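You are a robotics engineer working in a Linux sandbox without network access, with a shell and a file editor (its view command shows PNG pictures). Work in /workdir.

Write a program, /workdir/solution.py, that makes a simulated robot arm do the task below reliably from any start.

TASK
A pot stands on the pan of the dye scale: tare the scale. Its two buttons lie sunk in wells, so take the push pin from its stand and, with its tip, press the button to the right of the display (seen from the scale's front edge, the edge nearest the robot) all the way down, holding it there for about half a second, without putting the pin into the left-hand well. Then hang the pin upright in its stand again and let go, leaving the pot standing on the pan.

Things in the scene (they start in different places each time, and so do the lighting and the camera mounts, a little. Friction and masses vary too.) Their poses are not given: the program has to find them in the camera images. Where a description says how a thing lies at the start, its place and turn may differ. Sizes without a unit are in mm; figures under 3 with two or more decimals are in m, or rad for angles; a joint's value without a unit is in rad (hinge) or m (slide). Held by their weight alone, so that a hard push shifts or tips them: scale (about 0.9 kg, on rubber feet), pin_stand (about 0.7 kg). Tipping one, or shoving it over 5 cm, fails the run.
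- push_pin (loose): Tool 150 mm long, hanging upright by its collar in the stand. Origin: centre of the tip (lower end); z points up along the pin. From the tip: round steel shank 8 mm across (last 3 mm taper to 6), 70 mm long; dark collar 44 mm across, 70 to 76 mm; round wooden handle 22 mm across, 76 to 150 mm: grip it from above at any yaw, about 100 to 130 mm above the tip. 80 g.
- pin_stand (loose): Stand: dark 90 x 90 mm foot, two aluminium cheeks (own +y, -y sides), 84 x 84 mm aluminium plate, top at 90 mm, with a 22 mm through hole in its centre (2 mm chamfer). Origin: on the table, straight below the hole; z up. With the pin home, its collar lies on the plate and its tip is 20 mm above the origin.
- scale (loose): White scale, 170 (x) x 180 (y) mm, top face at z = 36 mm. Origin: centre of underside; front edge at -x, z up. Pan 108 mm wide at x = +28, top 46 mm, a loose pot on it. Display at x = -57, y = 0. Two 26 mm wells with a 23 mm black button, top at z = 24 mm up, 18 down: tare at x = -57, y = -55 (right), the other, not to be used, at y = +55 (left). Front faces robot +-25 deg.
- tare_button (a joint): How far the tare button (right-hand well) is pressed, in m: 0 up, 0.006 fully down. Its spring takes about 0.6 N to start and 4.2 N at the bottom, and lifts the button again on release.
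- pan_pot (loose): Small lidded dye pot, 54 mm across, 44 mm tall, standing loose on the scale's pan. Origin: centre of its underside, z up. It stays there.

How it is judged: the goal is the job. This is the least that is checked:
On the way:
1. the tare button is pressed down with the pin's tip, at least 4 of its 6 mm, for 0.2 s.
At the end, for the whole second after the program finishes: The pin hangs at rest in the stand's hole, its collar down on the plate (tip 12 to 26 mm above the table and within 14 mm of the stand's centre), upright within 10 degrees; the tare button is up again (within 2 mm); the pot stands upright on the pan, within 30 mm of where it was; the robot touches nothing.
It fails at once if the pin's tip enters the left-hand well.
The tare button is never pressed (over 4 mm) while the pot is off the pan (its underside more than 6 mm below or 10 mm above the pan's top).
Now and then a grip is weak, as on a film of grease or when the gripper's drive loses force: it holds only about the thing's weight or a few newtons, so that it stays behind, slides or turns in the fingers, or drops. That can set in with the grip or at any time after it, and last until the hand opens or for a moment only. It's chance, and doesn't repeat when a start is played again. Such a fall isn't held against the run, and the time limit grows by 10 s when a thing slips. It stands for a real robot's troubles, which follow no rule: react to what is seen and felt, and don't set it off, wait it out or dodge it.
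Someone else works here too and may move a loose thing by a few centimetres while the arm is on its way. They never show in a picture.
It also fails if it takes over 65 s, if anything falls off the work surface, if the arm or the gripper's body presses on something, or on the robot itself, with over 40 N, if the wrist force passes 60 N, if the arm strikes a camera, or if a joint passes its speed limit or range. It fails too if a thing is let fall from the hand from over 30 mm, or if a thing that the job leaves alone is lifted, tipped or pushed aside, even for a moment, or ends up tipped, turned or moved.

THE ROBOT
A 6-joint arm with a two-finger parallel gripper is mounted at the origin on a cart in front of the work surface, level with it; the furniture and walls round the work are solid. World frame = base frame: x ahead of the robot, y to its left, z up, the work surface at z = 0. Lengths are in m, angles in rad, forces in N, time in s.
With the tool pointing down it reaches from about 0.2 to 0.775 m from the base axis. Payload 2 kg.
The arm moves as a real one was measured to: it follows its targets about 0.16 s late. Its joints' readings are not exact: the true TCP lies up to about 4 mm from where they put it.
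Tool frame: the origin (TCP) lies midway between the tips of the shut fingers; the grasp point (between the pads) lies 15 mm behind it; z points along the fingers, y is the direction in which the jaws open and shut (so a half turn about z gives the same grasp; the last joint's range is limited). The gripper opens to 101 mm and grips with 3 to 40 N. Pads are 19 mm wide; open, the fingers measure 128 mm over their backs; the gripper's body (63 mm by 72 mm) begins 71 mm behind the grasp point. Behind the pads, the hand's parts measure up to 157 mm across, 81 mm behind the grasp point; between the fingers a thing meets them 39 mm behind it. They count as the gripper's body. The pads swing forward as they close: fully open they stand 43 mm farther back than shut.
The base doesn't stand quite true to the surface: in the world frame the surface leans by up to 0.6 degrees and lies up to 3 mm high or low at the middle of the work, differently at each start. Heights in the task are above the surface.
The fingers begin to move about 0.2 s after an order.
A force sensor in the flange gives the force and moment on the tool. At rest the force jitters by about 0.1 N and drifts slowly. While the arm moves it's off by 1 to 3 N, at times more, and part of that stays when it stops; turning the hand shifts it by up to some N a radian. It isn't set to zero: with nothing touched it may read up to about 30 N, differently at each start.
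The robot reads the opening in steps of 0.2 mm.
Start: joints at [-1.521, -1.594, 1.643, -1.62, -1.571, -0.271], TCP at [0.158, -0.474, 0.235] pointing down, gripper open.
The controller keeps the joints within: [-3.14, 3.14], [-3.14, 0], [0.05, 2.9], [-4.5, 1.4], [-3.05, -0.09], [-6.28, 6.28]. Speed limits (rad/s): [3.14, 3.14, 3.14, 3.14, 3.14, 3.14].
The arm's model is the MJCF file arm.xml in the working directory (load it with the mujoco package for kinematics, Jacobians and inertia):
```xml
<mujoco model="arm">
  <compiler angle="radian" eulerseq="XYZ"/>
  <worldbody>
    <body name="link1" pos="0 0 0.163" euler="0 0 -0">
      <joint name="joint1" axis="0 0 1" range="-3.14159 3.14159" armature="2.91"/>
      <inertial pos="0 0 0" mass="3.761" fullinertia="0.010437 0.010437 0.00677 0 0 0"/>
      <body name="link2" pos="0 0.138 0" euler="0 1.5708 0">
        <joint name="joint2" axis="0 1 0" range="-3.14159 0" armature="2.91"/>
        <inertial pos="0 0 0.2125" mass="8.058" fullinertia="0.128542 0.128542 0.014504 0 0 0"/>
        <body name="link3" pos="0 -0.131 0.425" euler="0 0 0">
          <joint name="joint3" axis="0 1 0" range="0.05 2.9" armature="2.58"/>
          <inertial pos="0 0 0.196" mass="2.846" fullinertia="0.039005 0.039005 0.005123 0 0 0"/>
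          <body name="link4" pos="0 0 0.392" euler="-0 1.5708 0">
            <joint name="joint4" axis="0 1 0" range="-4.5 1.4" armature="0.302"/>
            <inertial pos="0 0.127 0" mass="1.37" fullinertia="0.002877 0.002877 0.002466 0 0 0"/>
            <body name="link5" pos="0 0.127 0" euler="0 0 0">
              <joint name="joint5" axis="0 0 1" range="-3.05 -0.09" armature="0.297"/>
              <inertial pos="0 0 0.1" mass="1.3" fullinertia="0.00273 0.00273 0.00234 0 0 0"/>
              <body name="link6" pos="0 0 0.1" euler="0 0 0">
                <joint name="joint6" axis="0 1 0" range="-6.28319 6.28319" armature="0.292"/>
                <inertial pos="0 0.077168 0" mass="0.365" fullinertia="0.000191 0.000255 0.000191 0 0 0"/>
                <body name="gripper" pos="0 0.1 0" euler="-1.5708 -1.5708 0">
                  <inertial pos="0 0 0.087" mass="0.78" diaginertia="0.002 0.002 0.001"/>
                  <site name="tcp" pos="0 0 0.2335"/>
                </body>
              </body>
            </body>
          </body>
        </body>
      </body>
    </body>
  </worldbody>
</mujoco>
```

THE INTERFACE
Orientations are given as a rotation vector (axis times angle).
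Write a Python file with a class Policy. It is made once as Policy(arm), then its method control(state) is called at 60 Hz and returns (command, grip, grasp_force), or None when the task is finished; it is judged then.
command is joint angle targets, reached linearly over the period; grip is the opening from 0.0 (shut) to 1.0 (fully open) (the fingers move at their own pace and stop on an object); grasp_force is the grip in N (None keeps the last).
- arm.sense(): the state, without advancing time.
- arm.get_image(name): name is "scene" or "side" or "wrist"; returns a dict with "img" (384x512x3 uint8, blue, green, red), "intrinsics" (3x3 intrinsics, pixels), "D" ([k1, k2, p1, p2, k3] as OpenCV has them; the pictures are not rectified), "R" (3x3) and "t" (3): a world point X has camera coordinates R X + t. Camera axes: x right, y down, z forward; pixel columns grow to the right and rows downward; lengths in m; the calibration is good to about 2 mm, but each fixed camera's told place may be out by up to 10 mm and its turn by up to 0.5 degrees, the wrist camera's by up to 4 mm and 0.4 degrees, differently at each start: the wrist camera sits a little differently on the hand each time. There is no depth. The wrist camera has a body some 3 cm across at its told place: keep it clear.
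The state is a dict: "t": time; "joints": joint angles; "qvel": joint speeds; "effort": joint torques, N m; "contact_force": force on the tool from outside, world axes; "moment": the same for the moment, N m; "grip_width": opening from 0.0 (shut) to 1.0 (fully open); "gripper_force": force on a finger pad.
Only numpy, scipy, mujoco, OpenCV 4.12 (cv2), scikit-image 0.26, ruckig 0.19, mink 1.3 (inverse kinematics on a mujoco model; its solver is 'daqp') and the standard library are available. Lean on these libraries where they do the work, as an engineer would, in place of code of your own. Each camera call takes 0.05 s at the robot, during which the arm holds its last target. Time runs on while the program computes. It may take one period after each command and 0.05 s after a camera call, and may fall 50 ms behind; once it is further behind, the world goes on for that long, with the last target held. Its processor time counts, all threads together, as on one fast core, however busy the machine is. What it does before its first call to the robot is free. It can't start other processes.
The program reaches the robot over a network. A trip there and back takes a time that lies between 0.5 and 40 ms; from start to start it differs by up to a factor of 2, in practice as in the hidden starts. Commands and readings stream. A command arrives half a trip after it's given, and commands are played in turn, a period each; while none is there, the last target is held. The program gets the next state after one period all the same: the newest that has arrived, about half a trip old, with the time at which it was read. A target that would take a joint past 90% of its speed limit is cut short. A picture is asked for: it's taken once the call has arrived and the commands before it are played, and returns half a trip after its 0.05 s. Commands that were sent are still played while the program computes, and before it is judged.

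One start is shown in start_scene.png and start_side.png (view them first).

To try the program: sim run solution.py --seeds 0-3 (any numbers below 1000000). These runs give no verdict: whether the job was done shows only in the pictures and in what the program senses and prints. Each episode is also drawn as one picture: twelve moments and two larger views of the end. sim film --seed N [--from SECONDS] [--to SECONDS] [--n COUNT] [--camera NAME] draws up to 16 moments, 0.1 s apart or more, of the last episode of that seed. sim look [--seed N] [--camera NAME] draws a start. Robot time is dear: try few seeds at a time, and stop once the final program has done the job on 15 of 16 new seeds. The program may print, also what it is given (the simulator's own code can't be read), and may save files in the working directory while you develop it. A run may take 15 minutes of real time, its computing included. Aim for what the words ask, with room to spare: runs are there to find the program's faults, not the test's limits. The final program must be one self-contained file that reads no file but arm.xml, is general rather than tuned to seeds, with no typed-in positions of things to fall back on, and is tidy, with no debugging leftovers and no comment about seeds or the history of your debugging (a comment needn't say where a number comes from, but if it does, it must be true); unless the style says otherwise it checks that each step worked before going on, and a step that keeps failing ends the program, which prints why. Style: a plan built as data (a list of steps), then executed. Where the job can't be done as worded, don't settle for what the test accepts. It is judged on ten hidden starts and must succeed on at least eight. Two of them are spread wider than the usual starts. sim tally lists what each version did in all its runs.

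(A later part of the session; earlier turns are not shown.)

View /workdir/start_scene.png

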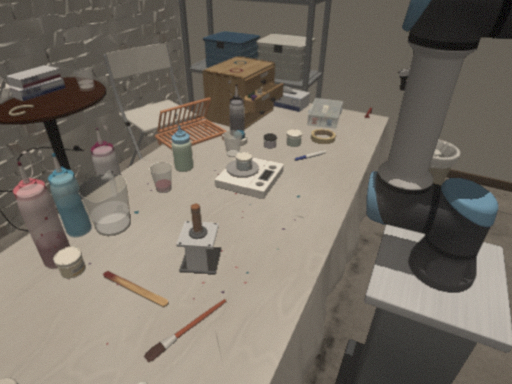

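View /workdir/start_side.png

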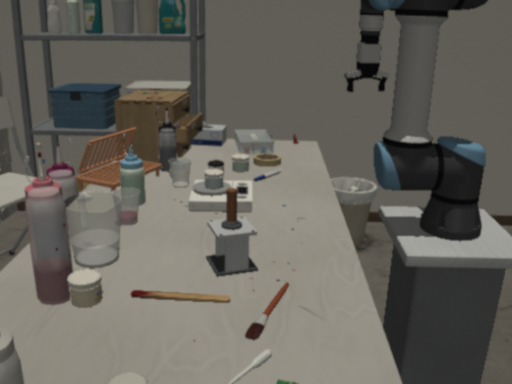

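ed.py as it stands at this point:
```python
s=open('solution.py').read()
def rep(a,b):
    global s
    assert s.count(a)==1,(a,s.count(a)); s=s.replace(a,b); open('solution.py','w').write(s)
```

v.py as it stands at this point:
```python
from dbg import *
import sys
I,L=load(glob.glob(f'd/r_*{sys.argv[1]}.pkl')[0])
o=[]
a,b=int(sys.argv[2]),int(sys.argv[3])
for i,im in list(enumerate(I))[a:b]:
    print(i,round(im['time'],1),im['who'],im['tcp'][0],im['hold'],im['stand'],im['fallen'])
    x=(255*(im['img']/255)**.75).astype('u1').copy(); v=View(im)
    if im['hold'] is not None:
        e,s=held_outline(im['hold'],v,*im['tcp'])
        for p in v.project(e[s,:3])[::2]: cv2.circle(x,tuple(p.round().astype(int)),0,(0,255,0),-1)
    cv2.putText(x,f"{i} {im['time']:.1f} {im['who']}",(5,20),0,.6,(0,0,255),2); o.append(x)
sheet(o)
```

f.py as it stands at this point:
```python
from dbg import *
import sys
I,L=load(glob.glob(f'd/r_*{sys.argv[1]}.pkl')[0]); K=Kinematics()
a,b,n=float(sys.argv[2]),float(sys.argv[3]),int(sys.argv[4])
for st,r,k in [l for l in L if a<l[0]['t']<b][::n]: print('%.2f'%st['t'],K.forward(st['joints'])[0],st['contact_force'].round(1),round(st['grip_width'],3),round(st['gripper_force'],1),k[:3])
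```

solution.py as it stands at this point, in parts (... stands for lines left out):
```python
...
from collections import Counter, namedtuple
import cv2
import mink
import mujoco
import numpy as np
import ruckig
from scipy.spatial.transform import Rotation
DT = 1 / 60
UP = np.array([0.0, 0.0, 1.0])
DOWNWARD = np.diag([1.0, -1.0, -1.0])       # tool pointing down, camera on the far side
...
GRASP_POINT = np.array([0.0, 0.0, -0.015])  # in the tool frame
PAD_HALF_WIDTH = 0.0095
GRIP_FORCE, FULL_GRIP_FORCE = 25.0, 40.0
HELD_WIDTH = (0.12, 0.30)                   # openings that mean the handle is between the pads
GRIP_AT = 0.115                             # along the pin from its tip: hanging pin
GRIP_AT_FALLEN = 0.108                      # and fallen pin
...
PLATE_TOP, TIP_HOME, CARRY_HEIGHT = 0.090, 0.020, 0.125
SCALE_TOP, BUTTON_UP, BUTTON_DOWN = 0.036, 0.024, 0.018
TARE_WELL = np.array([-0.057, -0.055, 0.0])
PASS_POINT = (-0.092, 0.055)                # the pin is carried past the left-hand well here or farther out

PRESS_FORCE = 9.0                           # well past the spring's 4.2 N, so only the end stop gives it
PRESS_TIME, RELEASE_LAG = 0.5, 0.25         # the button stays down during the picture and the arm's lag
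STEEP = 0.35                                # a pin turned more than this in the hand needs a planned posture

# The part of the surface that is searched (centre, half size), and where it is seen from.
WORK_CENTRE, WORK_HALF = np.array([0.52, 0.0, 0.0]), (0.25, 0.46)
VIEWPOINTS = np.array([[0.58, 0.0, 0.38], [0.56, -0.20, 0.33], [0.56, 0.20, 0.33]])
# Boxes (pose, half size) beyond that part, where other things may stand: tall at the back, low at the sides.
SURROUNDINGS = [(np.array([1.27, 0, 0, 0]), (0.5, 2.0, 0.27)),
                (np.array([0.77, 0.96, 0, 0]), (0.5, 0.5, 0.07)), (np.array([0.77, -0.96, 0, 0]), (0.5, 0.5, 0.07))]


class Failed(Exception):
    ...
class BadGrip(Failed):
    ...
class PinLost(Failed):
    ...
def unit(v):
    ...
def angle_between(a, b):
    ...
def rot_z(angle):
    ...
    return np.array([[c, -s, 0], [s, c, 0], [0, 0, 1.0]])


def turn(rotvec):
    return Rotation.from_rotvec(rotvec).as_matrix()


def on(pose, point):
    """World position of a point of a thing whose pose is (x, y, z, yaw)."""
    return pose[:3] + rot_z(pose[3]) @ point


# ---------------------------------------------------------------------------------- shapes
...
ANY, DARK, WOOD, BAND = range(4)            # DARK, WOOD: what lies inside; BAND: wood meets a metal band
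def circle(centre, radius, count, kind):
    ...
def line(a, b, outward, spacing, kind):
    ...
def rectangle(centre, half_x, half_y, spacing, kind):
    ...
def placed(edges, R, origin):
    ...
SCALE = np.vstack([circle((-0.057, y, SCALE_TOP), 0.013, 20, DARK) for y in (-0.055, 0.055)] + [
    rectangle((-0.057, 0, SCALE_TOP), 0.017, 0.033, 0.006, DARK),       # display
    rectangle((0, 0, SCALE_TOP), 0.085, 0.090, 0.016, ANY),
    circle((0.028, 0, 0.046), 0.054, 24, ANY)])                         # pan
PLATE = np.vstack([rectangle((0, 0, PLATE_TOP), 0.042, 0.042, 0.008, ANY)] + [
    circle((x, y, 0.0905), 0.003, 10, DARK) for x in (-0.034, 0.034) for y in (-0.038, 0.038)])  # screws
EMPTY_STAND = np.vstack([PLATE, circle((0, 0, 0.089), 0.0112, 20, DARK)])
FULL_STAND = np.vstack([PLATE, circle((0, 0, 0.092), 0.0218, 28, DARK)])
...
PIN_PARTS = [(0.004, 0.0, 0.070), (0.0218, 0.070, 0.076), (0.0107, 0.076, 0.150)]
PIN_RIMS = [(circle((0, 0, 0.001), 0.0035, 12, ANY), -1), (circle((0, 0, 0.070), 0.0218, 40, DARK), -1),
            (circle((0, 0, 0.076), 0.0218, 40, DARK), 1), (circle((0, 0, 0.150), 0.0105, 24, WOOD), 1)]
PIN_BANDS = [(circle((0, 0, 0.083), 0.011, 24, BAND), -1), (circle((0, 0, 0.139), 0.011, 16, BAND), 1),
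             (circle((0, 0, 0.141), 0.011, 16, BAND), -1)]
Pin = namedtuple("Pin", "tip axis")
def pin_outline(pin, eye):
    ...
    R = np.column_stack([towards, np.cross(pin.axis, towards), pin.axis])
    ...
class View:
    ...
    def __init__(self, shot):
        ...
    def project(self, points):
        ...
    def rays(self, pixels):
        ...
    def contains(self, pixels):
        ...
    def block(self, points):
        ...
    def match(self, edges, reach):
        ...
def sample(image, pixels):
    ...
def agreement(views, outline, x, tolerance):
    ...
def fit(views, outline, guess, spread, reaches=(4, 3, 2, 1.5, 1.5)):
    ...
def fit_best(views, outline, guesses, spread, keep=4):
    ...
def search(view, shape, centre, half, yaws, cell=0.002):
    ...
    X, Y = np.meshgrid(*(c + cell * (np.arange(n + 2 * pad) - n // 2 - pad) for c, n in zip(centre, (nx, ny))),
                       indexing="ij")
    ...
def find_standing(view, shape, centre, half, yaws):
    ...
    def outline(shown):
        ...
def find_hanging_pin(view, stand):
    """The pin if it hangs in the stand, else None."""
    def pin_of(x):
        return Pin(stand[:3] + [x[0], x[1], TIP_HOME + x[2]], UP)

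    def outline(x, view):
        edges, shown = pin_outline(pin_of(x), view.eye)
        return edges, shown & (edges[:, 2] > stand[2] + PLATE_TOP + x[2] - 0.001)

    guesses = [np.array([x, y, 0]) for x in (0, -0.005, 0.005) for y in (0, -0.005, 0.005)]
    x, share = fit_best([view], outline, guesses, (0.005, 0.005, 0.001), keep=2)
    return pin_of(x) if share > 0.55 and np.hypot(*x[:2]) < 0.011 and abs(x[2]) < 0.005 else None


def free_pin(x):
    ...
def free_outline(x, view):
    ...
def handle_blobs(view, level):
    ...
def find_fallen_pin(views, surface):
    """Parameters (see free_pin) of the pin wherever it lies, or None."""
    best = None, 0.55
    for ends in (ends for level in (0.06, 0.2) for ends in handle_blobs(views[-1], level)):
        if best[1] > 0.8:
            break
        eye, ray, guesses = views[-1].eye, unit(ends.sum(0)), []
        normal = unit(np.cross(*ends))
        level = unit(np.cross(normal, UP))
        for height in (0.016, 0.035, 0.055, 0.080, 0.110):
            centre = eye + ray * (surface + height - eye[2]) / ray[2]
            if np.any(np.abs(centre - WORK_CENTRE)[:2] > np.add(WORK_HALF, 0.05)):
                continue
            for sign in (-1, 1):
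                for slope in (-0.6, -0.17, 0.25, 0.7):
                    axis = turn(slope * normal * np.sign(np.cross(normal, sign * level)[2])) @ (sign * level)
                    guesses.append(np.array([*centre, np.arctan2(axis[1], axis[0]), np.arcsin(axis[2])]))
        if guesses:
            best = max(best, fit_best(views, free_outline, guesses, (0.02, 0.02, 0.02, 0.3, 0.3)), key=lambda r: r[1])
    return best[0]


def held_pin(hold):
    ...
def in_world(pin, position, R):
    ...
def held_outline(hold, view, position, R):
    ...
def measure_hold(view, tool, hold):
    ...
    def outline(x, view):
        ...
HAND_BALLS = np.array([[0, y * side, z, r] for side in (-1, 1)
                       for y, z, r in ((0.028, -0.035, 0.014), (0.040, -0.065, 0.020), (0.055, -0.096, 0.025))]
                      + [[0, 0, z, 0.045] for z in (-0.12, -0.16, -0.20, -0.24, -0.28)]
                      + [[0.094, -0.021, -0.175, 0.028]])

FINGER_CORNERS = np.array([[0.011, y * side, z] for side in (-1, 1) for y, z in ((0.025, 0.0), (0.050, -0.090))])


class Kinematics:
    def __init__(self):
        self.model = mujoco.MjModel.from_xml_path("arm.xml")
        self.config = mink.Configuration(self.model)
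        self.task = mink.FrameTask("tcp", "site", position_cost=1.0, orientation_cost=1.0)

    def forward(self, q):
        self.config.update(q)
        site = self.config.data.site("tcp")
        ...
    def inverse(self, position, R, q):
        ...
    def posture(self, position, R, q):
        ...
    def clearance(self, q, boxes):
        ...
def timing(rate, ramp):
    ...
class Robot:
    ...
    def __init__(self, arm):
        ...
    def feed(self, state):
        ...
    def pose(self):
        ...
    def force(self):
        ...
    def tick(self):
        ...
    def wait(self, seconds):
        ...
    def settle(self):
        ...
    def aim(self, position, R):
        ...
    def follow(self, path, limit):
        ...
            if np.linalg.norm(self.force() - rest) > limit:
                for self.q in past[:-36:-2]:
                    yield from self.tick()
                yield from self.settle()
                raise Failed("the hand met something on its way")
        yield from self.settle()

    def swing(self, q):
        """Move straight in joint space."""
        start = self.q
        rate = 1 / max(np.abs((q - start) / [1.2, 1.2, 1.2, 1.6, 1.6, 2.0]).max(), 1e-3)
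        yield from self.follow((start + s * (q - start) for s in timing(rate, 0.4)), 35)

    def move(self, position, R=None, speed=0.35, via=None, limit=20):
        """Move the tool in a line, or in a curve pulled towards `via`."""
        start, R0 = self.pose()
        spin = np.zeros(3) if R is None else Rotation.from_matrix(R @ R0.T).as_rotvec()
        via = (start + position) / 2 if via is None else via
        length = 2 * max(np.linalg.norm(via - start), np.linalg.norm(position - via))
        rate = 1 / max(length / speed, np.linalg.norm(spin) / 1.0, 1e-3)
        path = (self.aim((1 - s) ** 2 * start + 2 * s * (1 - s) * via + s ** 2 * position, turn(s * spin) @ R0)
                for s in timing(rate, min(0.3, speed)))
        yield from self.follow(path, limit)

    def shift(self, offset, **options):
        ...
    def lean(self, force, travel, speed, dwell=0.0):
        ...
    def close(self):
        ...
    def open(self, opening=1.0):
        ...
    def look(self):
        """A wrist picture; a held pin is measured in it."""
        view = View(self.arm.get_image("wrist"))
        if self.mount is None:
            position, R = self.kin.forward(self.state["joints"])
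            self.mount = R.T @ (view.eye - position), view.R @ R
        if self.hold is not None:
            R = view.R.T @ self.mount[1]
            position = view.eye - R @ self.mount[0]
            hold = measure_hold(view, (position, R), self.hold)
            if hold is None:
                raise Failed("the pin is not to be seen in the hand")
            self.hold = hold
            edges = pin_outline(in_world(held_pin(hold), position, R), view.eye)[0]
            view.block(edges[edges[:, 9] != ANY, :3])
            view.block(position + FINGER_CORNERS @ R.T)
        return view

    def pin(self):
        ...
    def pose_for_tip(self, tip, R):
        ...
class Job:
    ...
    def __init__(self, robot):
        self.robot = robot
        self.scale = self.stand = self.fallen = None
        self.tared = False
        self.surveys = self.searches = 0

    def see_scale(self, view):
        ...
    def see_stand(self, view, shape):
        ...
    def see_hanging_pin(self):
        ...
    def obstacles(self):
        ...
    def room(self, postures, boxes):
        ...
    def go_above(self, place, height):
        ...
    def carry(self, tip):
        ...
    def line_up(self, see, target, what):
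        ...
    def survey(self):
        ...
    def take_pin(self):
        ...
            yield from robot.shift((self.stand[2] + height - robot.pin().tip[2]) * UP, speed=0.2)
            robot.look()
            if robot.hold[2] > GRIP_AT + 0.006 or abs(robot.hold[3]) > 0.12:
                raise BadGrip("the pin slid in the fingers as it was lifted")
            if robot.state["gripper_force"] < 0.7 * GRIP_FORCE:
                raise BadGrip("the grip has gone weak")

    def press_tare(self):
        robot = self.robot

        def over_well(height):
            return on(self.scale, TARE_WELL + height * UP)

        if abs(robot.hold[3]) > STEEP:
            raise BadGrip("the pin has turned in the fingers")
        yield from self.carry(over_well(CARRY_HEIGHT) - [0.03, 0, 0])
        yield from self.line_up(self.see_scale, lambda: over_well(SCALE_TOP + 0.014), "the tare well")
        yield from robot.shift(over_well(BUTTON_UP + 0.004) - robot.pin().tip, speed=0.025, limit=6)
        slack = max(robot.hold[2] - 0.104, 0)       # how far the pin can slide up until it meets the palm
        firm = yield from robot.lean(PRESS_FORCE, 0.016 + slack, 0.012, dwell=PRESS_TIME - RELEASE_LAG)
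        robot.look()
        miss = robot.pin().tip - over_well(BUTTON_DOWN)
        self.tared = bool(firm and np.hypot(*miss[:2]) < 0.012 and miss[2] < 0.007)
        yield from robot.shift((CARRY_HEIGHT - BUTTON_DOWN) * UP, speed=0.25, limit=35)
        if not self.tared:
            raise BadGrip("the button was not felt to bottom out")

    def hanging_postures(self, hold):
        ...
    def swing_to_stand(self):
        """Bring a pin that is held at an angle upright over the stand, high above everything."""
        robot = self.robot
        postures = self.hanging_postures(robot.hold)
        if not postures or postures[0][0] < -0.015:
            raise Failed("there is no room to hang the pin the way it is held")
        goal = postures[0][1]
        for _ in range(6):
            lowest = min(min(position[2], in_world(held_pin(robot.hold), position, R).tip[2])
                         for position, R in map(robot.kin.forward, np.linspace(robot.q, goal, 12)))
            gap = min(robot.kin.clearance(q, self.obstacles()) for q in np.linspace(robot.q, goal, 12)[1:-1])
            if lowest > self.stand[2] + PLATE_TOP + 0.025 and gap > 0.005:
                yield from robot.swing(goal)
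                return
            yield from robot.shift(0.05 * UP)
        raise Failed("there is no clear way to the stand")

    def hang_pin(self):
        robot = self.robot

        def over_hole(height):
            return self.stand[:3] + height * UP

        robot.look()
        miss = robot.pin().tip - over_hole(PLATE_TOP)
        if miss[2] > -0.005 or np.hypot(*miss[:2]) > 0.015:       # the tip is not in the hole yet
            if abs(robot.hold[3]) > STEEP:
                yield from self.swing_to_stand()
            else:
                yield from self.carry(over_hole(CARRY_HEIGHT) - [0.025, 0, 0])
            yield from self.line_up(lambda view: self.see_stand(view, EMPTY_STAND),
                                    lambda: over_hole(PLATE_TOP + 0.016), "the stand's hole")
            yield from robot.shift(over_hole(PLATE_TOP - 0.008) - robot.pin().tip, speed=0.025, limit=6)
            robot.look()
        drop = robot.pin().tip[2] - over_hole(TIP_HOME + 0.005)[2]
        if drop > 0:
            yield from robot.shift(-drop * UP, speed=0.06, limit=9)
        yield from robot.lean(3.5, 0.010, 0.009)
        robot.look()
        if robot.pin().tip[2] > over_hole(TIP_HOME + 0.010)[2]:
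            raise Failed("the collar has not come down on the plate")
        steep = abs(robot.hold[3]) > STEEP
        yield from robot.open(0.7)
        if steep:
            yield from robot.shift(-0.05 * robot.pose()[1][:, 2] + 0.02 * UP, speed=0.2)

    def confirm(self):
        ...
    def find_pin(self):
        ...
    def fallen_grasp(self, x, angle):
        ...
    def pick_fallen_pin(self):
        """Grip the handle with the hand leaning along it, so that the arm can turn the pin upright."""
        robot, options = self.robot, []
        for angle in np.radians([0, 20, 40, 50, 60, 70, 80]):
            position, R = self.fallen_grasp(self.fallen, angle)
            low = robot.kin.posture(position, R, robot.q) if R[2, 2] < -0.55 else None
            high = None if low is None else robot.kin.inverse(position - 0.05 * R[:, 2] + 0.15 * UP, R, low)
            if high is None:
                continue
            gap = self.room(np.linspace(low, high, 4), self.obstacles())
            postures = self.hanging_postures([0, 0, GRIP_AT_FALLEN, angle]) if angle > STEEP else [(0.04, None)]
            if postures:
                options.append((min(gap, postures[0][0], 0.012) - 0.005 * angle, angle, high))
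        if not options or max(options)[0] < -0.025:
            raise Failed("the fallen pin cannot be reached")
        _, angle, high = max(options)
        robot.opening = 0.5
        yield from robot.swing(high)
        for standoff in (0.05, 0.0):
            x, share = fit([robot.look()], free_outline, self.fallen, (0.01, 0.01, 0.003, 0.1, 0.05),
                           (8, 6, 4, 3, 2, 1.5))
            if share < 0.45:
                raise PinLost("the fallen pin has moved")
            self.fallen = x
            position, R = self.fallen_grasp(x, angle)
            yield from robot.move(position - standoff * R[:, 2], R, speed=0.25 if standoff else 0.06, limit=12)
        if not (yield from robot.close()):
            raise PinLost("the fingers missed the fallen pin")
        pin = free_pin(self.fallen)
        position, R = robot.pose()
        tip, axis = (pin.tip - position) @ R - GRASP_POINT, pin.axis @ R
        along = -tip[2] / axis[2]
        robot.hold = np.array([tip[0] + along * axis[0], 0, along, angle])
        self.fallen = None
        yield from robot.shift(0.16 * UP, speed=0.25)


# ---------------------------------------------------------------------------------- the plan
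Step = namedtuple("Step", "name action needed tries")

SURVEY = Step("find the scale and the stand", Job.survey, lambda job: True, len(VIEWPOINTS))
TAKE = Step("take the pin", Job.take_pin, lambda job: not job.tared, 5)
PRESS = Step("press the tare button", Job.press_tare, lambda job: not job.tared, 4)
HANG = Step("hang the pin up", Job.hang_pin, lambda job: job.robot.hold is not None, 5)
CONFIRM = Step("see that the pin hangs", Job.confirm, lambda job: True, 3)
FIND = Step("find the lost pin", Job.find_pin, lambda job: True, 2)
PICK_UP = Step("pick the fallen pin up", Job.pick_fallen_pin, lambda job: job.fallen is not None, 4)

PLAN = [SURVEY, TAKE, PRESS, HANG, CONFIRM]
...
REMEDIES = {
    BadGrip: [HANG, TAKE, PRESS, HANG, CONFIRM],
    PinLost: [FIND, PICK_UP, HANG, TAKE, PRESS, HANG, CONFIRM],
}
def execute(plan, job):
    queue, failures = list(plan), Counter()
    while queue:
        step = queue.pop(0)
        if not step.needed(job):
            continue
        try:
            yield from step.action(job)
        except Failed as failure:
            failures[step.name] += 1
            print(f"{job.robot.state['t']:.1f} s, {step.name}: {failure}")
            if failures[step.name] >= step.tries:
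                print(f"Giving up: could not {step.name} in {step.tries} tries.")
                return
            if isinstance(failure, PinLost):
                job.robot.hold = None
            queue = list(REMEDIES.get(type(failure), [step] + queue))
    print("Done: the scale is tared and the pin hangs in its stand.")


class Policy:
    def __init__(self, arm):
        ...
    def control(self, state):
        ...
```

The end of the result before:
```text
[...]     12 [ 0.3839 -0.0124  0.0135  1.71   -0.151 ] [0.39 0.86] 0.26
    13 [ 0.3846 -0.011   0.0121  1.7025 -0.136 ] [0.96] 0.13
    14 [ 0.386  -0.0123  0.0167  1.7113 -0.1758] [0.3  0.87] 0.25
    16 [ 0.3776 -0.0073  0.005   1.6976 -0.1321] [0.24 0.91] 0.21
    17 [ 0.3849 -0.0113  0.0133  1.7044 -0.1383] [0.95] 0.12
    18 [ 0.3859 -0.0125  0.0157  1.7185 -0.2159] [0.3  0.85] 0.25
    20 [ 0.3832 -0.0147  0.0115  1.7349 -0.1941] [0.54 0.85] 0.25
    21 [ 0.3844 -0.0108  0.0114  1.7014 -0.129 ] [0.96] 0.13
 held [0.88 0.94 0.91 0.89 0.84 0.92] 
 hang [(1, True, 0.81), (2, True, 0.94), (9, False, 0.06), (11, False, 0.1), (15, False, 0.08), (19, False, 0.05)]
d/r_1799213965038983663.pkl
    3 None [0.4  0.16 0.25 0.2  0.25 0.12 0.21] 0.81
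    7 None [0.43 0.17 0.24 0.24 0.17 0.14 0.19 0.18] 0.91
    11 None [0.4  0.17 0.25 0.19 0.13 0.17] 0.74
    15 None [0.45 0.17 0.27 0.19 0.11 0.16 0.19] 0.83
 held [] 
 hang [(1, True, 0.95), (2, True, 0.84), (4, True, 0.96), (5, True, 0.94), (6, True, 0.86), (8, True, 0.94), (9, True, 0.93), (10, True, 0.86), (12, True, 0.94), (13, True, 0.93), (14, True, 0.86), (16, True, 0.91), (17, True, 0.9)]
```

```bash
cd /workdir; python - <<'E'
from ed import rep
rep("    best = None, 0.55\n","    best = None, 0.62\n")
rep("share > 0.55 and np.hypot","share > 0.5 and np.hypot")
rep("self.surveys = self.searches = 0","self.surveys = 0")
E
cat > drop.py <<'E'
_Q=Policy
class Policy(_Q):
    t0=None
    def control(s,st):
        r=super().control(st); k=_stack(s.commands)
        if s.t0 is None and k[:2]==list(WHEN[:2]): s.t0=st['t']+_rng.uniform(*WHEN[2:]); print('drop',WHEN,s.t0)
        if r is not None and s.t0 is not None and s.t0<st['t']<s.t0+.25: return r[0],.27,r[2]
        return r
_rng=np.random.default_rng()
W=[('press_tare','carry',.3,1.2),('hang_pin','carry',.3,1.2),('press_tare','line_up',.3,1.0),('press_tare','shift',0,.8)]
WHEN=W[_rng.integers(4)]
E
cat solution.py tail.py > dev.py; cat dev.py drop.py > devdrop.py; sim run devdrop.py --seeds 14-17
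```

```text
seed 14: ran (45.93 s, 0.84 s of it while the program computed)
  peaks (forces smoothed over 0.04 s; joint_speed as a share of its limit): {'wrist_N': 13.13, 'joint_speed': 0.63}
  printed:
    drop ('hang_pin', 'carry', 0.3, 1.2) 16.669664584160056
    17.3 s, hang the pin up: the pin slipped out of the fingers
    Done: the scale is tared and the pin hangs in its stand.
    d/r_1799214147538181777.pkl survey@0.0 take_pin@1.9 press_tare@7.5 hang_pin@15.8 find_pin@17.3 pick_fallen_pin@21.3 hang_pin@28.1 confirm@40.7 end@44.6
    slide [116 117 117 117 116 117 115 115 115 115 114] turn [ 0.    0.01  0.01  0.   -0.    0.01  1.04  1.02  1.03  1.    1.04]
    scale [ 0.4512 -0.2413  0.0024  0.2868] moved mm [0.3 1.8 2.6] stand [0.5951 0.1302 0.0045 0.2166] moved mm [2.  2.5 3.4] 
seed 15: ran (54.63 s, 1.43 s of it while the program computed)
  peaks (forces smoothed over 0.04 s; joint_speed as a share of its limit): {'wrist_N': 12.52, 'joint_speed': 0.63}
  printed:
    drop ('press_tare', 'carry', 0.3, 1.2) 8.18358498441104
    8.8 s, press the tare button: the pin slipped out of the fingers
    Done: the scale is tared and the pin hangs in its stand.
    d/r_1799214147415464905.pkl survey@0.0 take_pin@1.9 press_tare@7.7 find_pin@8.8 pick_fallen_pin@13.0 hang_pin@19.7 take_pin@29.3 press_tare@37.6 hang_pin@44.8 confirm@51.9 end@53.3
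    slide [115 116 112 111 111 111 111 116 117 117 116 116 117 117 117 116 115] turn [-0.02 -0.01  0.88  0.87  0.88  0.87  0.88 -0.01 -0.   -0.   -0.01 -0.01 -0.   -0.   -0.   -0.   -0.02]
    scale [ 0.6338  0.2583  0.0053 -0.3551] moved mm [2.  0.6 3.1] stand [ 0.6566 -0.1925  0.0042  2.9908] moved mm [6.5 6.7 2.5] 
seed 16: ran (24.57 s, 0.43 s of it while the program computed)
  peaks (forces smoothed over 0.04 s; joint_speed as a share of its limit): {'wrist_N': 15.37, 'joint_speed': 0.38}
  printed:
    drop ('press_tare', 'shift', 0, 0.8) 11.891793670925033
    Done: the scale is tared and the pin hangs in its stand.
    d/r_1799214147695460692.pkl survey@0.0 take_pin@1.9 press_tare@7.7 hang_pin@14.5 confirm@21.9 end@23.2
    slide [117 117 118 117 123 124 124 124 124 124] turn [-0.   -0.    0.   -0.   -0.01 -0.   -0.   -0.   -0.   -0.01]
    scale [ 0.4744 -0.2262  0.0087 -0.1218] moved mm [0.2 2.1 1. ] stand [0.5079 0.1699 0.0082 0.355 ] moved mm [1.9 0.6 4.5] 
seed 17: ran (28.34 s, 0.82 s of it while the program computed)
  peaks (forces smoothed over 0.04 s; joint_speed as a share of its limit): {'wrist_N': 19.19, 'joint_speed': 0.38}
  printed:
    drop ('press_tare', 'shift', 0, 0.8) 10.3948227866762
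    11.7 s, press the tare button: the hand met something on its way
    Done: the scale is tared and the pin hangs in its stand.
    d/r_1799214147735709232.pkl survey@0.0 take_pin@1.9 press_tare@7.7 hang_pin@19.0 confirm@25.8 end@27.0
    slide [116 117 117 118 141 141 141 141 141 141 141 141] turn [ 0.    0.    0.01  0.01  0.    0.01 -0.    0.    0.    0.    0.01  0.01]
    scale [ 0.6642  0.1088  0.0089 -0.1104] moved mm [0.6 0.6 6.2] stand [ 0.5414 -0.1816  0.0059  0.1111] moved mm [0.8 2.7 2.3] 
seed 14 drawn, picture: /workdir/pics/film_19_14.png
seed 15 drawn, picture: /workdir/pics/film_19_15.png
seed 16 drawn, picture: /workdir/pics/film_19_16.png
seed 17 drawn, picture: /workdir/pics/film_19_17.png
4 run
```

View /workdir/pics/film_19_14.png

View /workdir/pics/film_19_15.png

```bash
cd /workdir; python v.py 538181777 9 25; python f.py 538181777 25.5 41 20
```

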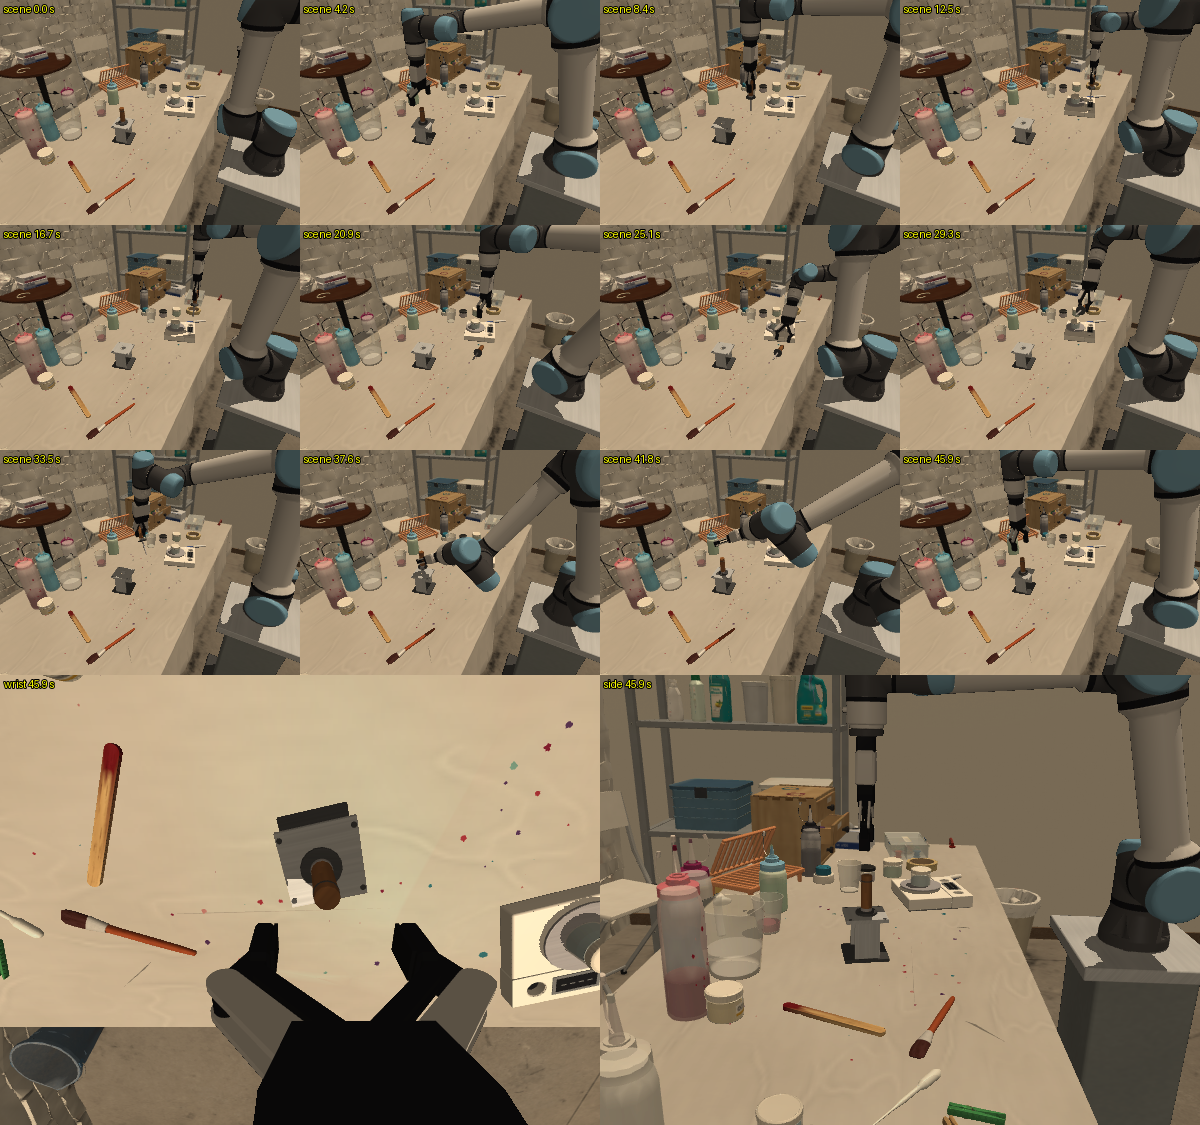

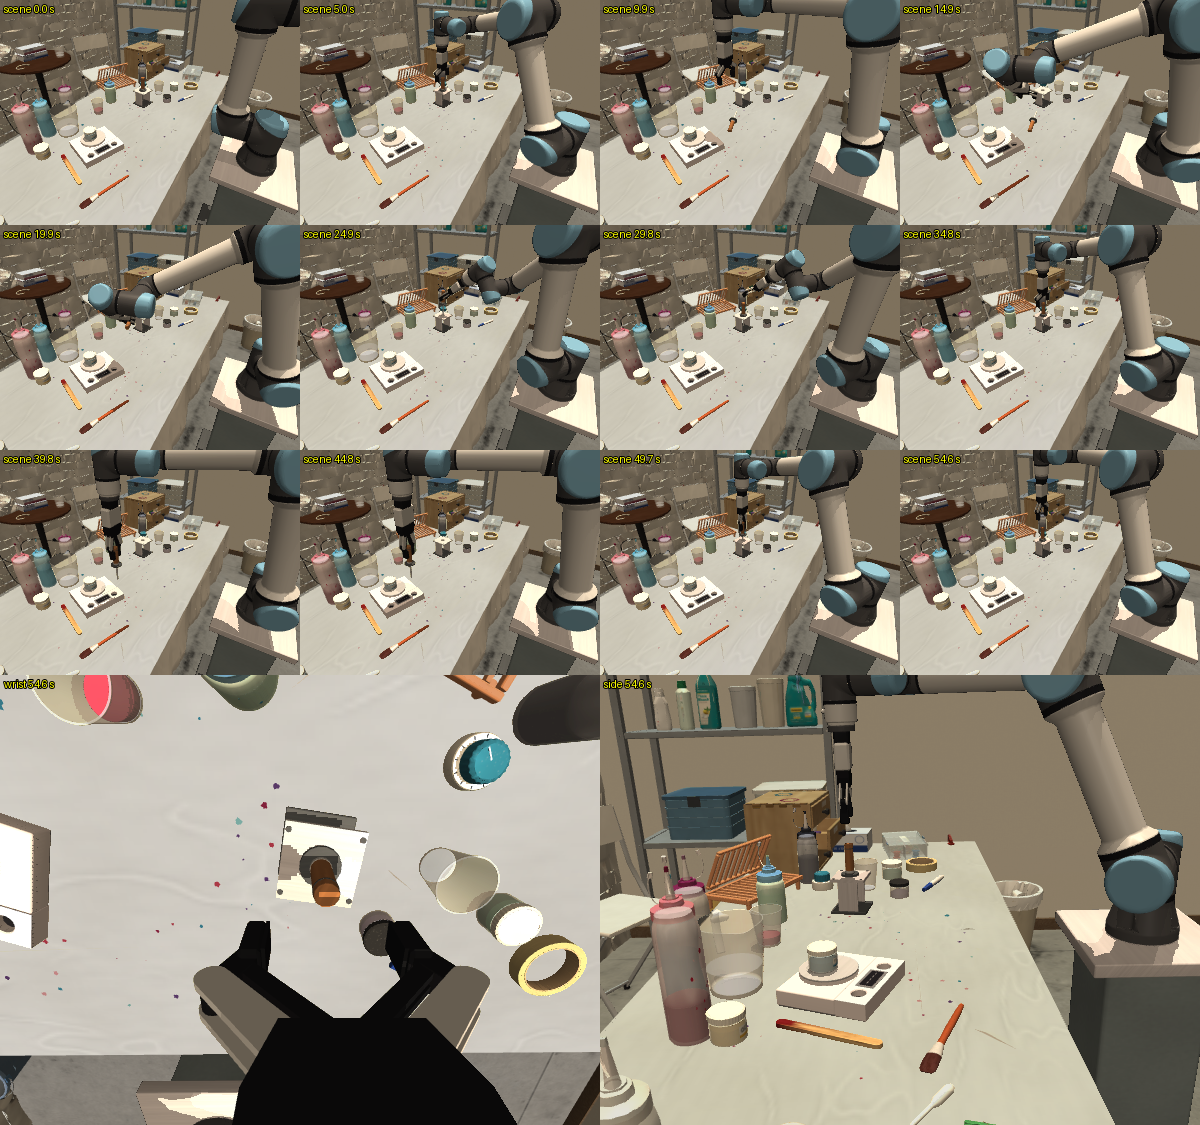

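```text
9 18.9 see_hanging_pin [ 0.4498 -0.1205  0.2643] None [0.5944 0.13   0.0045 0.2192] None
10 18.9 find_pin [ 0.4498 -0.1205  0.2643] None [0.5944 0.13   0.0045 0.2192] None
11 20.2 find_pin [ 0.3671 -0.087   0.2132] None [0.5943 0.1304 0.0029 0.2183] None
12 21.3 find_pin [0.3669 0.0128 0.2129] None [0.5943 0.1304 0.0029 0.2183] None
13 23.6 pick_fallen_pin [ 0.3894 -0.0921  0.2011] None [0.5943 0.1304 0.0029 0.2183] [ 0.3889 -0.0782  0.016  -1.53   -0.1529]
14 24.9 pick_fallen_pin [ 0.3903 -0.093   0.0482] None [0.5943 0.1304 0.0029 0.2183] [ 0.3897 -0.0784  0.0139 -1.5271 -0.1745]
15 28.1 hang_pin [ 0.3895 -0.0598  0.1679] [-0.0091  0.0007  0.1149  1.0414] [0.5943 0.1304 0.0029 0.2183] None
16 34.5 line_up [0.6015 0.1258 0.2521] [-0.0089  0.0008  0.1147  1.022 ] [0.5943 0.1304 0.0029 0.2183] None
17 35.5 line_up [0.6006 0.1278 0.2105] [-0.0087  0.0007  0.1146  1.0276] [0.5938 0.1323 0.005  0.2173] None
18 36.8 hang_pin [0.6004 0.1278 0.1871] [-0.0088  0.001   0.1145  1.0031] [0.5929 0.1325 0.0055 0.2136] None
19 39.1 hang_pin [0.6005 0.1277 0.1242] [-0.0077  0.0008  0.1138  1.0374] [0.5929 0.1325 0.0055 0.2136] None
20 44.6 see_hanging_pin [0.5929 0.1325 0.2158] None [0.5929 0.1325 0.0055 0.2136] None
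25.52 [ 0.39   -0.0811  0.0337] [ 3.7  4.  -1.2] 0.5 0.0 ['pick_fallen_pin', 'move', 'follow']
25.85 [ 0.3897 -0.0683  0.0184] [ 3.7  4.  -0.5] 0.5 0.0 ['pick_fallen_pin', 'move', 'follow']
26.18 [ 0.3895 -0.0601  0.0087] [ 4.5  4.2 -0.9] 0.5 0.0 ['pick_fallen_pin', 'move', 'follow']
26.52 [ 0.3895 -0.0598  0.0083] [ 3.8  4.2 -1.3] 0.399 0.0 ['pick_fallen_pin', 'close', 'tick']
26.85 [ 0.3895 -0.0597  0.0084] [4.1 3.9 1.7] 0.204 23.4 ['pick_fallen_pin', 'shift', 'move']
27.18 [ 0.3894 -0.0597  0.0288] [ 4.3  3.9 -2.8] 0.204 23.1 ['pick_fallen_pin', 'shift', 'move']
27.52 [ 0.3899 -0.0603  0.1059] [ 3.5  4.2 -2. ] 0.204 23.1 ['pick_fallen_pin', 'shift', 'move']
27.85 [ 0.3897 -0.0601  0.1637] [ 3.7  4.2 -1. ] 0.204 23.1 ['pick_fallen_pin', 'shift', 'move']
28.25 [ 0.3895 -0.0598  0.1683] [ 4.1  4.1 -2.5] 0.204 23.1 ['hang_pin', 'swing_to_stand', 'shift']
28.58 [ 0.3896 -0.0599  0.1993] [ 3.9  3.5 -2. ] 0.204 23.1 ['hang_pin', 'swing_to_stand', 'shift']
28.92 [ 0.3895 -0.0598  0.2178] [ 4.3  3.7 -2.1] 0.204 23.1 ['hang_pin', 'swing_to_stand', 'shift']
29.25 [ 0.3894 -0.0597  0.2298] [ 3.4  4.3 -2.5] 0.204 23.1 ['hang_pin', 'swing_to_stand', 'shift']
29.58 [ 0.3896 -0.0599  0.266 ] [ 4.5  3.8 -1.4] 0.204 23.1 ['hang_pin', 'swing_to_stand', 'shift']
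29.92 [ 0.3894 -0.0597  0.2694] [ 3.7  4.  -2.7] 0.204 23.1 ['hang_pin', 'swing_to_stand', 'shift']
30.25 [ 0.3897 -0.06    0.3078] [ 3.7  3.6 -1.4] 0.204 23.1 ['hang_pin', 'swing_to_stand', 'shift']
30.58 [ 0.3895 -0.0598  0.3181] [ 4.2  4.  -1.8] 0.204 23.1 ['hang_pin', 'swing_to_stand', 'shift']
30.92 [ 0.3895 -0.0598  0.3393] [ 4.3  4.2 -1.9] 0.204 23.1 ['hang_pin', 'swing_to_stand', 'shift']
31.25 [ 0.3895 -0.0599  0.3673] [ 4.2  4.3 -2.1] 0.204 23.1 ['hang_pin', 'swing_to_stand', 'shift']
31.58 [ 0.3894 -0.0597  0.3718] [ 3.9  4.4 -2.6] 0.204 23.1 ['hang_pin', 'swing_to_stand', 'shift']
31.92 [ 0.3896 -0.06    0.4122] [ 3.6  4.5 -1.3] 0.204 23.1 ['hang_pin', 'swing_to_stand', 'shift']
32.25 [ 0.3895 -0.0598  0.4181] [ 3.8  4.1 -1.8] 0.204 23.1 ['hang_pin', 'swing_to_stand', 'swing']
32.58 [ 0.3979 -0.0672  0.3913] [ 2.7  4.8 -0.6] 0.204 23.1 ['hang_pin', 'swing_to_stand', 'swing']
32.92 [ 0.4515 -0.0891  0.2971] [ 4.3  3.6 -2.6] 0.204 23.1 ['hang_pin', 'swing_to_stand', 'swing']
33.25 [ 0.5381 -0.0806  0.2274] [ 4.   2.5 -2.7] 0.204 23.1 ['hang_pin', 'swing_to_stand', 'swing']
33.58 [ 0.6111 -0.0219  0.2067] [ 3.8  3.3 -2.8] 0.204 23.1 ['hang_pin', 'swing_to_stand', 'swing']
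33.92 [0.6287 0.0691 0.2266] [ 4.3  2.6 -2.8] 0.204 23.1 ['hang_pin', 'swing_to_stand', 'swing']
34.25 [0.6047 0.1219 0.2496] [ 3.9  3.7 -2.7] 0.204 23.1 ['hang_pin', 'swing_to_stand', 'swing']
34.65 [0.6014 0.1259 0.2522] [ 4.8  3.2 -2.3] 0.204 23.1 ['hang_pin', 'line_up', 'move']
34.98 [0.6011 0.1268 0.2491] [ 4.3  3.  -1.7] 0.204 23.1 ['hang_pin', 'line_up', 'move']
35.32 [0.6007 0.1278 0.2157] [ 4.3  3.5 -3.1] 0.204 23.1 ['hang_pin', 'line_up', 'move']
35.71 [0.6006 0.1279 0.2102] [ 4.6  3.1 -1.5] 0.204 23.1 ['hang_pin', 'shift', 'move']
36.04 [0.6006 0.1278 0.2042] [ 4.7  3.3 -1.7] 0.204 23.1 ['hang_pin', 'shift', 'move']
36.38 [0.6005 0.1278 0.1959] [ 4.3  3.5 -2.1] 0.204 23.1 ['hang_pin', 'shift', 'move']
36.71 [0.6004 0.1278 0.188 ] [ 4.5  3.4 -2.2] 0.204 23.1 ['hang_pin', 'shift', 'move']
37.11 [0.6005 0.1278 0.1851] [ 4.6  2.8 -2.2] 0.204 23.1 ['hang_pin', 'shift', 'move']
37.44 [0.6005 0.1278 0.1673] [ 4.4  3.5 -1.8] 0.204 23.1 ['hang_pin', 'shift', 'move']
37.77 [0.6005 0.1278 0.1473] [ 4.4  3.3 -2. ] 0.204 23.1 ['hang_pin', 'shift', 'move']
38.11 [0.6004 0.1278 0.1309] [ 4.7  3.2 -2.2] 0.204 23.1 ['hang_pin', 'shift', 'move']
38.44 [0.6004 0.1278 0.1289] [ 4.7  3.1 -2.3] 0.204 23.1 ['hang_pin', 'lean', 'tick']
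38.77 [0.6004 0.1278 0.1263] [ 4.7  2.9 -2.2] 0.204 23.1 ['hang_pin', 'lean', 'tick']
39.17 [0.6006 0.1277 0.1241] [3.2 2.6 4.2] 0.204 23.5 ['hang_pin', 'open', 'tick']
39.51 [0.6005 0.1278 0.123 ] [ 4.3  3.1 -1. ] 0.37 0.0 ['hang_pin', 'open', 'tick']
39.84 [0.6005 0.1278 0.123 ] [ 4.7  3.1 -1. ] 0.7 0.0 ['hang_pin', 'shift', 'move']
40.17 [0.587  0.1348 0.1392] [ 4.2  2.7 -2.4] 0.7 0.0 ['hang_pin', 'shift', 'move']
40.51 [0.564  0.1471 0.1678] [ 4.3  3.3 -1.1] 0.7 0.0 ['hang_pin', 'shift', 'move']
40.84 [0.5627 0.1475 0.1697] [ 4.5  3.1 -2. ] 0.7 0.0 ['confirm', 'go_above', 'shift']
```

```bash
cd /workdir; python - <<'E'
from ed import rep,s
rep('''    def swing(self, q):
        """Move straight in joint space."""
        start = self.q
        rate = 1 / max(np.abs((q - start) / [1.2, 1.2, 1.2, 1.6, 1.6, 2.0]).max(), 1e-3)
        yield from self.follow((start + s * (q - start) for s in timing(rate, 0.4)), 35)
''','''    def arc(self, q):
        """Control points of a joint-space curve to q, bent so that the hand does not sag on the way."""
        middle = (self.q + q) / 2
        position, R = self.kin.forward(middle)
        position[2] = max(position[2], (self.pose()[0][2] + self.kin.forward(q)[0][2]) / 2)
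        raised = self.kin.inverse(position, R, middle)
        return np.array([self.q, middle if raised is None else 2 * raised - middle, q])

    def swing(self, q):
        points = self.arc(q)
        rate = 1 / max(2 * np.abs(np.diff(points, axis=0) / SWING_SPEEDS).max(), 1e-3)
        yield from self.follow((bezier(points, s) for s in timing(rate, 0.4)), 35)
''')
rep('''        path = (self.aim((1 - s) ** 2 * start + 2 * s * (1 - s) * via + s ** 2 * position, turn(s * spin) @ R0)
''','''        path = (self.aim(bezier((start, via, position), s), turn(s * spin) @ R0)
''')
rep('''def on(pose, point):''','''def bezier(points, s):
    return (1 - s) ** 2 * points[0] + 2 * s * (1 - s) * points[1] + s ** 2 * points[2]


def on(pose, point):''')
rep('''

class Kinematics:''','''
SWING_SPEEDS = np.array([1.2, 1.3, 1.5, 1.8, 1.8, 2.1])


class Kinematics:''')
a=s.index("        postures = self.hanging_postures(robot.hold)"); b=s.index("    def hang_pin")
rep(s[a:b],'''        rise = self.stand[2] + 0.22 - robot.pose()[0][2]
        if rise > 0.02:
            yield from robot.shift(rise * UP)
        for room, goal in self.hanging_postures(robot.hold):
            path = bezier(robot.arc(goal), np.linspace(0.1, 0.9, 9)[:, None])
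            if room > -0.015 and self.room(path, self.obstacles()) > -0.005:
                yield from robot.swing(goal)
                return
        raise Failed("there is no room to hang the pin the way it is held")

''')
rep("robot.shift(0.16 * UP, speed=0.25)","robot.shift((self.stand[2] + 0.22 - position[2]) * UP, speed=0.3)")
rep('''            if abs(robot.hold[3]) > STEEP:
                yield from self.swing_to_stand()
            else:
                yield from self.carry''','''            far = np.hypot(*miss[:2]) > 0.03
            if abs(robot.hold[3]) > STEEP and (far or angle_between(robot.pin().axis, UP) > STEEP):
                yield from self.swing_to_stand()
            elif far:
                yield from self.carry''')
rep('''            if hold is None:
                raise Failed("the pin is not to be seen in the hand")
''','''            if hold is None:
                raise Failed("the pin is not to be seen in the hand")
''')
rep('''            if isinstance(failure, PinLost):
                job.robot.hold = None
''','''            if isinstance(failure, PinLost):
                job.robot.hold = None
''')
rep('''        try:
            yield from step.action(job)
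''','''        try:
            if step is failed:
                yield from job.robot.wait(0.2)
            yield from step.action(job)
''')
rep("    queue, failures = list(plan), Counter()\n","    queue, failures, failed = list(plan), Counter(), None\n")
rep("            failures[step.name] += 1\n","            failed = step\n            failures[step.name] += 1\n")
rep("[0.56, -0.20, 0.33], [0.56, 0.20, 0.33]","[0.60, -0.20, 0.33], [0.60, 0.20, 0.33]")
E
cat > drop.py <<'E'
_Q=Policy
class Policy(_Q):
    t0=None
    def control(s,st):
        r=super().control(st); k=_stack(s.commands)
        if s.t0 is None and (k[:2]==list(WHEN[:2]) and (WHEN[1]!='shift' or JOB.tared)): s.t0=st['t']+_rng.uniform(*WHEN[2:]); print('drop',WHEN,s.t0)
        if r is not None and s.t0 is not None and s.t0<st['t']<s.t0+.6: return r[0],.27,r[2]
        return r
_rng=np.random.default_rng()
W=[('press_tare','line_up',0,.6),('press_tare','shift',0,.4)]
WHEN=W[_rng.integers(2)]
E
cat solution.py tail.py > dev.py; cat dev.py drop.py > devdrop.py; sim run devdrop.py --seeds 18-21
```

```text
seed 18: ran (31.95 s, 4.0 s of it while the program computed)
  peaks (forces smoothed over 0.04 s; joint_speed as a share of its limit): {'wrist_N': 12.52, 'joint_speed': 0.38}
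  printed:
    drop ('press_tare', 'shift', 0, 0.4) 14.174382603328874
    15.1 s, press the tare button: the pin slipped out of the fingers
    22.8 s, find the lost pin: the pin is nowhere to be seen
    30.2 s, find the lost pin: the pin is nowhere to be seen
    Giving up: could not find the lost pin in 2 tries.
    d/r_1799214291061915024.pkl survey@0.0 take_pin@1.8 press_tare@7.9 find_pin@15.1 wait@22.8 find_pin@23.4 end@30.2
    slide [116 116 116 115 115] turn [ 0.    0.01  0.01  0.   -0.01]
    scale [ 0.6076 -0.1321  0.0065 -0.3358] moved mm [1.3 2.3 5.9] stand [0.5686 0.246  0.0086 0.0788] moved mm [0.9 1.6 5.4] 
seed 19: ran (18.37 s, 1.13 s of it while the program computed)
  peaks (forces smoothed over 0.04 s; joint_speed as a share of its limit): {'wrist_N': 3.5, 'joint_speed': 0.38}
  printed:
    drop ('press_tare', 'line_up', 0, 0.6) 9.987886222201766
    10.9 s, press the tare button: the pin slipped out of the fingers
    16.0 s, pick the fallen pin up: the fallen pin cannot be reached
    16.7 s, pick the fallen pin up: the fallen pin cannot be reached
    16.9 s, pick the fallen pin up: the fallen pin cannot be reached
    17.1 s, pick the fallen pin up: the fallen pin cannot be reached
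    Giving up: could not pick the fallen pin up in 4 tries.
    d/r_1799214291071063778.pkl survey@0.0 take_pin@1.9 press_tare@7.8 find_pin@10.9 wait@16.0 end@17.1
    slide [116 116 117] turn [0.   0.   0.01]
    scale [ 0.6411 -0.1726  0.0014 -0.3513] moved mm [0.7 1.4 2.4] stand [0.6082 0.2057 0.006  0.0376] moved mm [1.9 0.3 2.5] 
seed 20: ran (31.78 s, 4.13 s of it while the program computed)
  peaks (forces smoothed over 0.04 s; joint_speed as a share of its limit): {'wrist_N': 13.67, 'joint_speed': 0.38}
  printed:
    drop ('press_tare', 'shift', 0, 0.4) 13.569173188218729
    14.5 s, press the tare button: the pin slipped out of the fingers
    22.5 s, find the lost pin: the pin is nowhere to be seen
    30.0 s, find the lost pin: the pin is nowhere to be seen
    Giving up: could not find the lost pin in 2 tries.
    d/r_1799214291064303518.pkl survey@0.0 take_pin@1.9 press_tare@7.7 find_pin@14.5 wait@22.5 find_pin@23.2 end@30.0
    slide [117 116 117 117 116] turn [ 0.   -0.    0.    0.01 -0.01]
    scale [ 0.5688 -0.2045  0.0045  0.0076] moved mm [1.6 2.8 4.1] stand [0.541  0.07   0.0056 0.4886] moved mm [3.  2.1 3.3] 
seed 21: ran (54.51 s, 8.16 s of it while the program computed)
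  peaks (forces smoothed over 0.04 s; joint_speed as a share of its limit): {'wrist_N': 14.02, 'joint_speed': 0.38}
  printed:
    6.7 s, take the pin: the pin slid in the fingers as it was lifted
    13.9 s, take the pin: the pin slid in the fingers as it was lifted
    drop ('press_tare', 'shift', 0, 0.4) 28.351806601727812
    29.1 s, hang the pin up: the pin is not to be seen in the hand
    29.5 s, hang the pin up: the pin slipped out of the fingers
    37.0 s, find the lost pin: the pin is nowhere to be seen
    52.3 s, find the lost pin: the pin is nowhere to be seen
    Giving up: could not find the lost pin in 2 tries.
    d/r_1799214291149265484.pkl survey@0.0 take_pin@1.9 hang_pin@6.7 wait@9.6 take_pin@9.8 hang_pin@13.9 wait@16.8 take_pin@17.0 press_tare@22.2 wait@29.1 find_pin@29.5 wait@37.0 find_pin@37.8 end@52.3
    slide [162 162 155 133 134 134 119 119 119 119 119 119] turn [-0.01 -0.01 -0.   -0.   -0.   -0.01  0.   -0.   -0.   -0.   -0.02 -0.02]
    scale [ 0.5236  0.1601  0.0039 -0.3278] moved mm [2.3 2.  3.9] stand [ 0.6041 -0.1367  0.0055  2.7545] moved mm [1.9 2.1 3.3] 
seed 18 drawn, picture: /workdir/pics/film_23_18.png
seed 19 drawn, picture: /workdir/pics/film_23_19.png
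seed 20 drawn, picture: /workdir/pics/film_23_20.png
seed 21 drawn, picture: /workdir/pics/film_23_21.png
4 run
```

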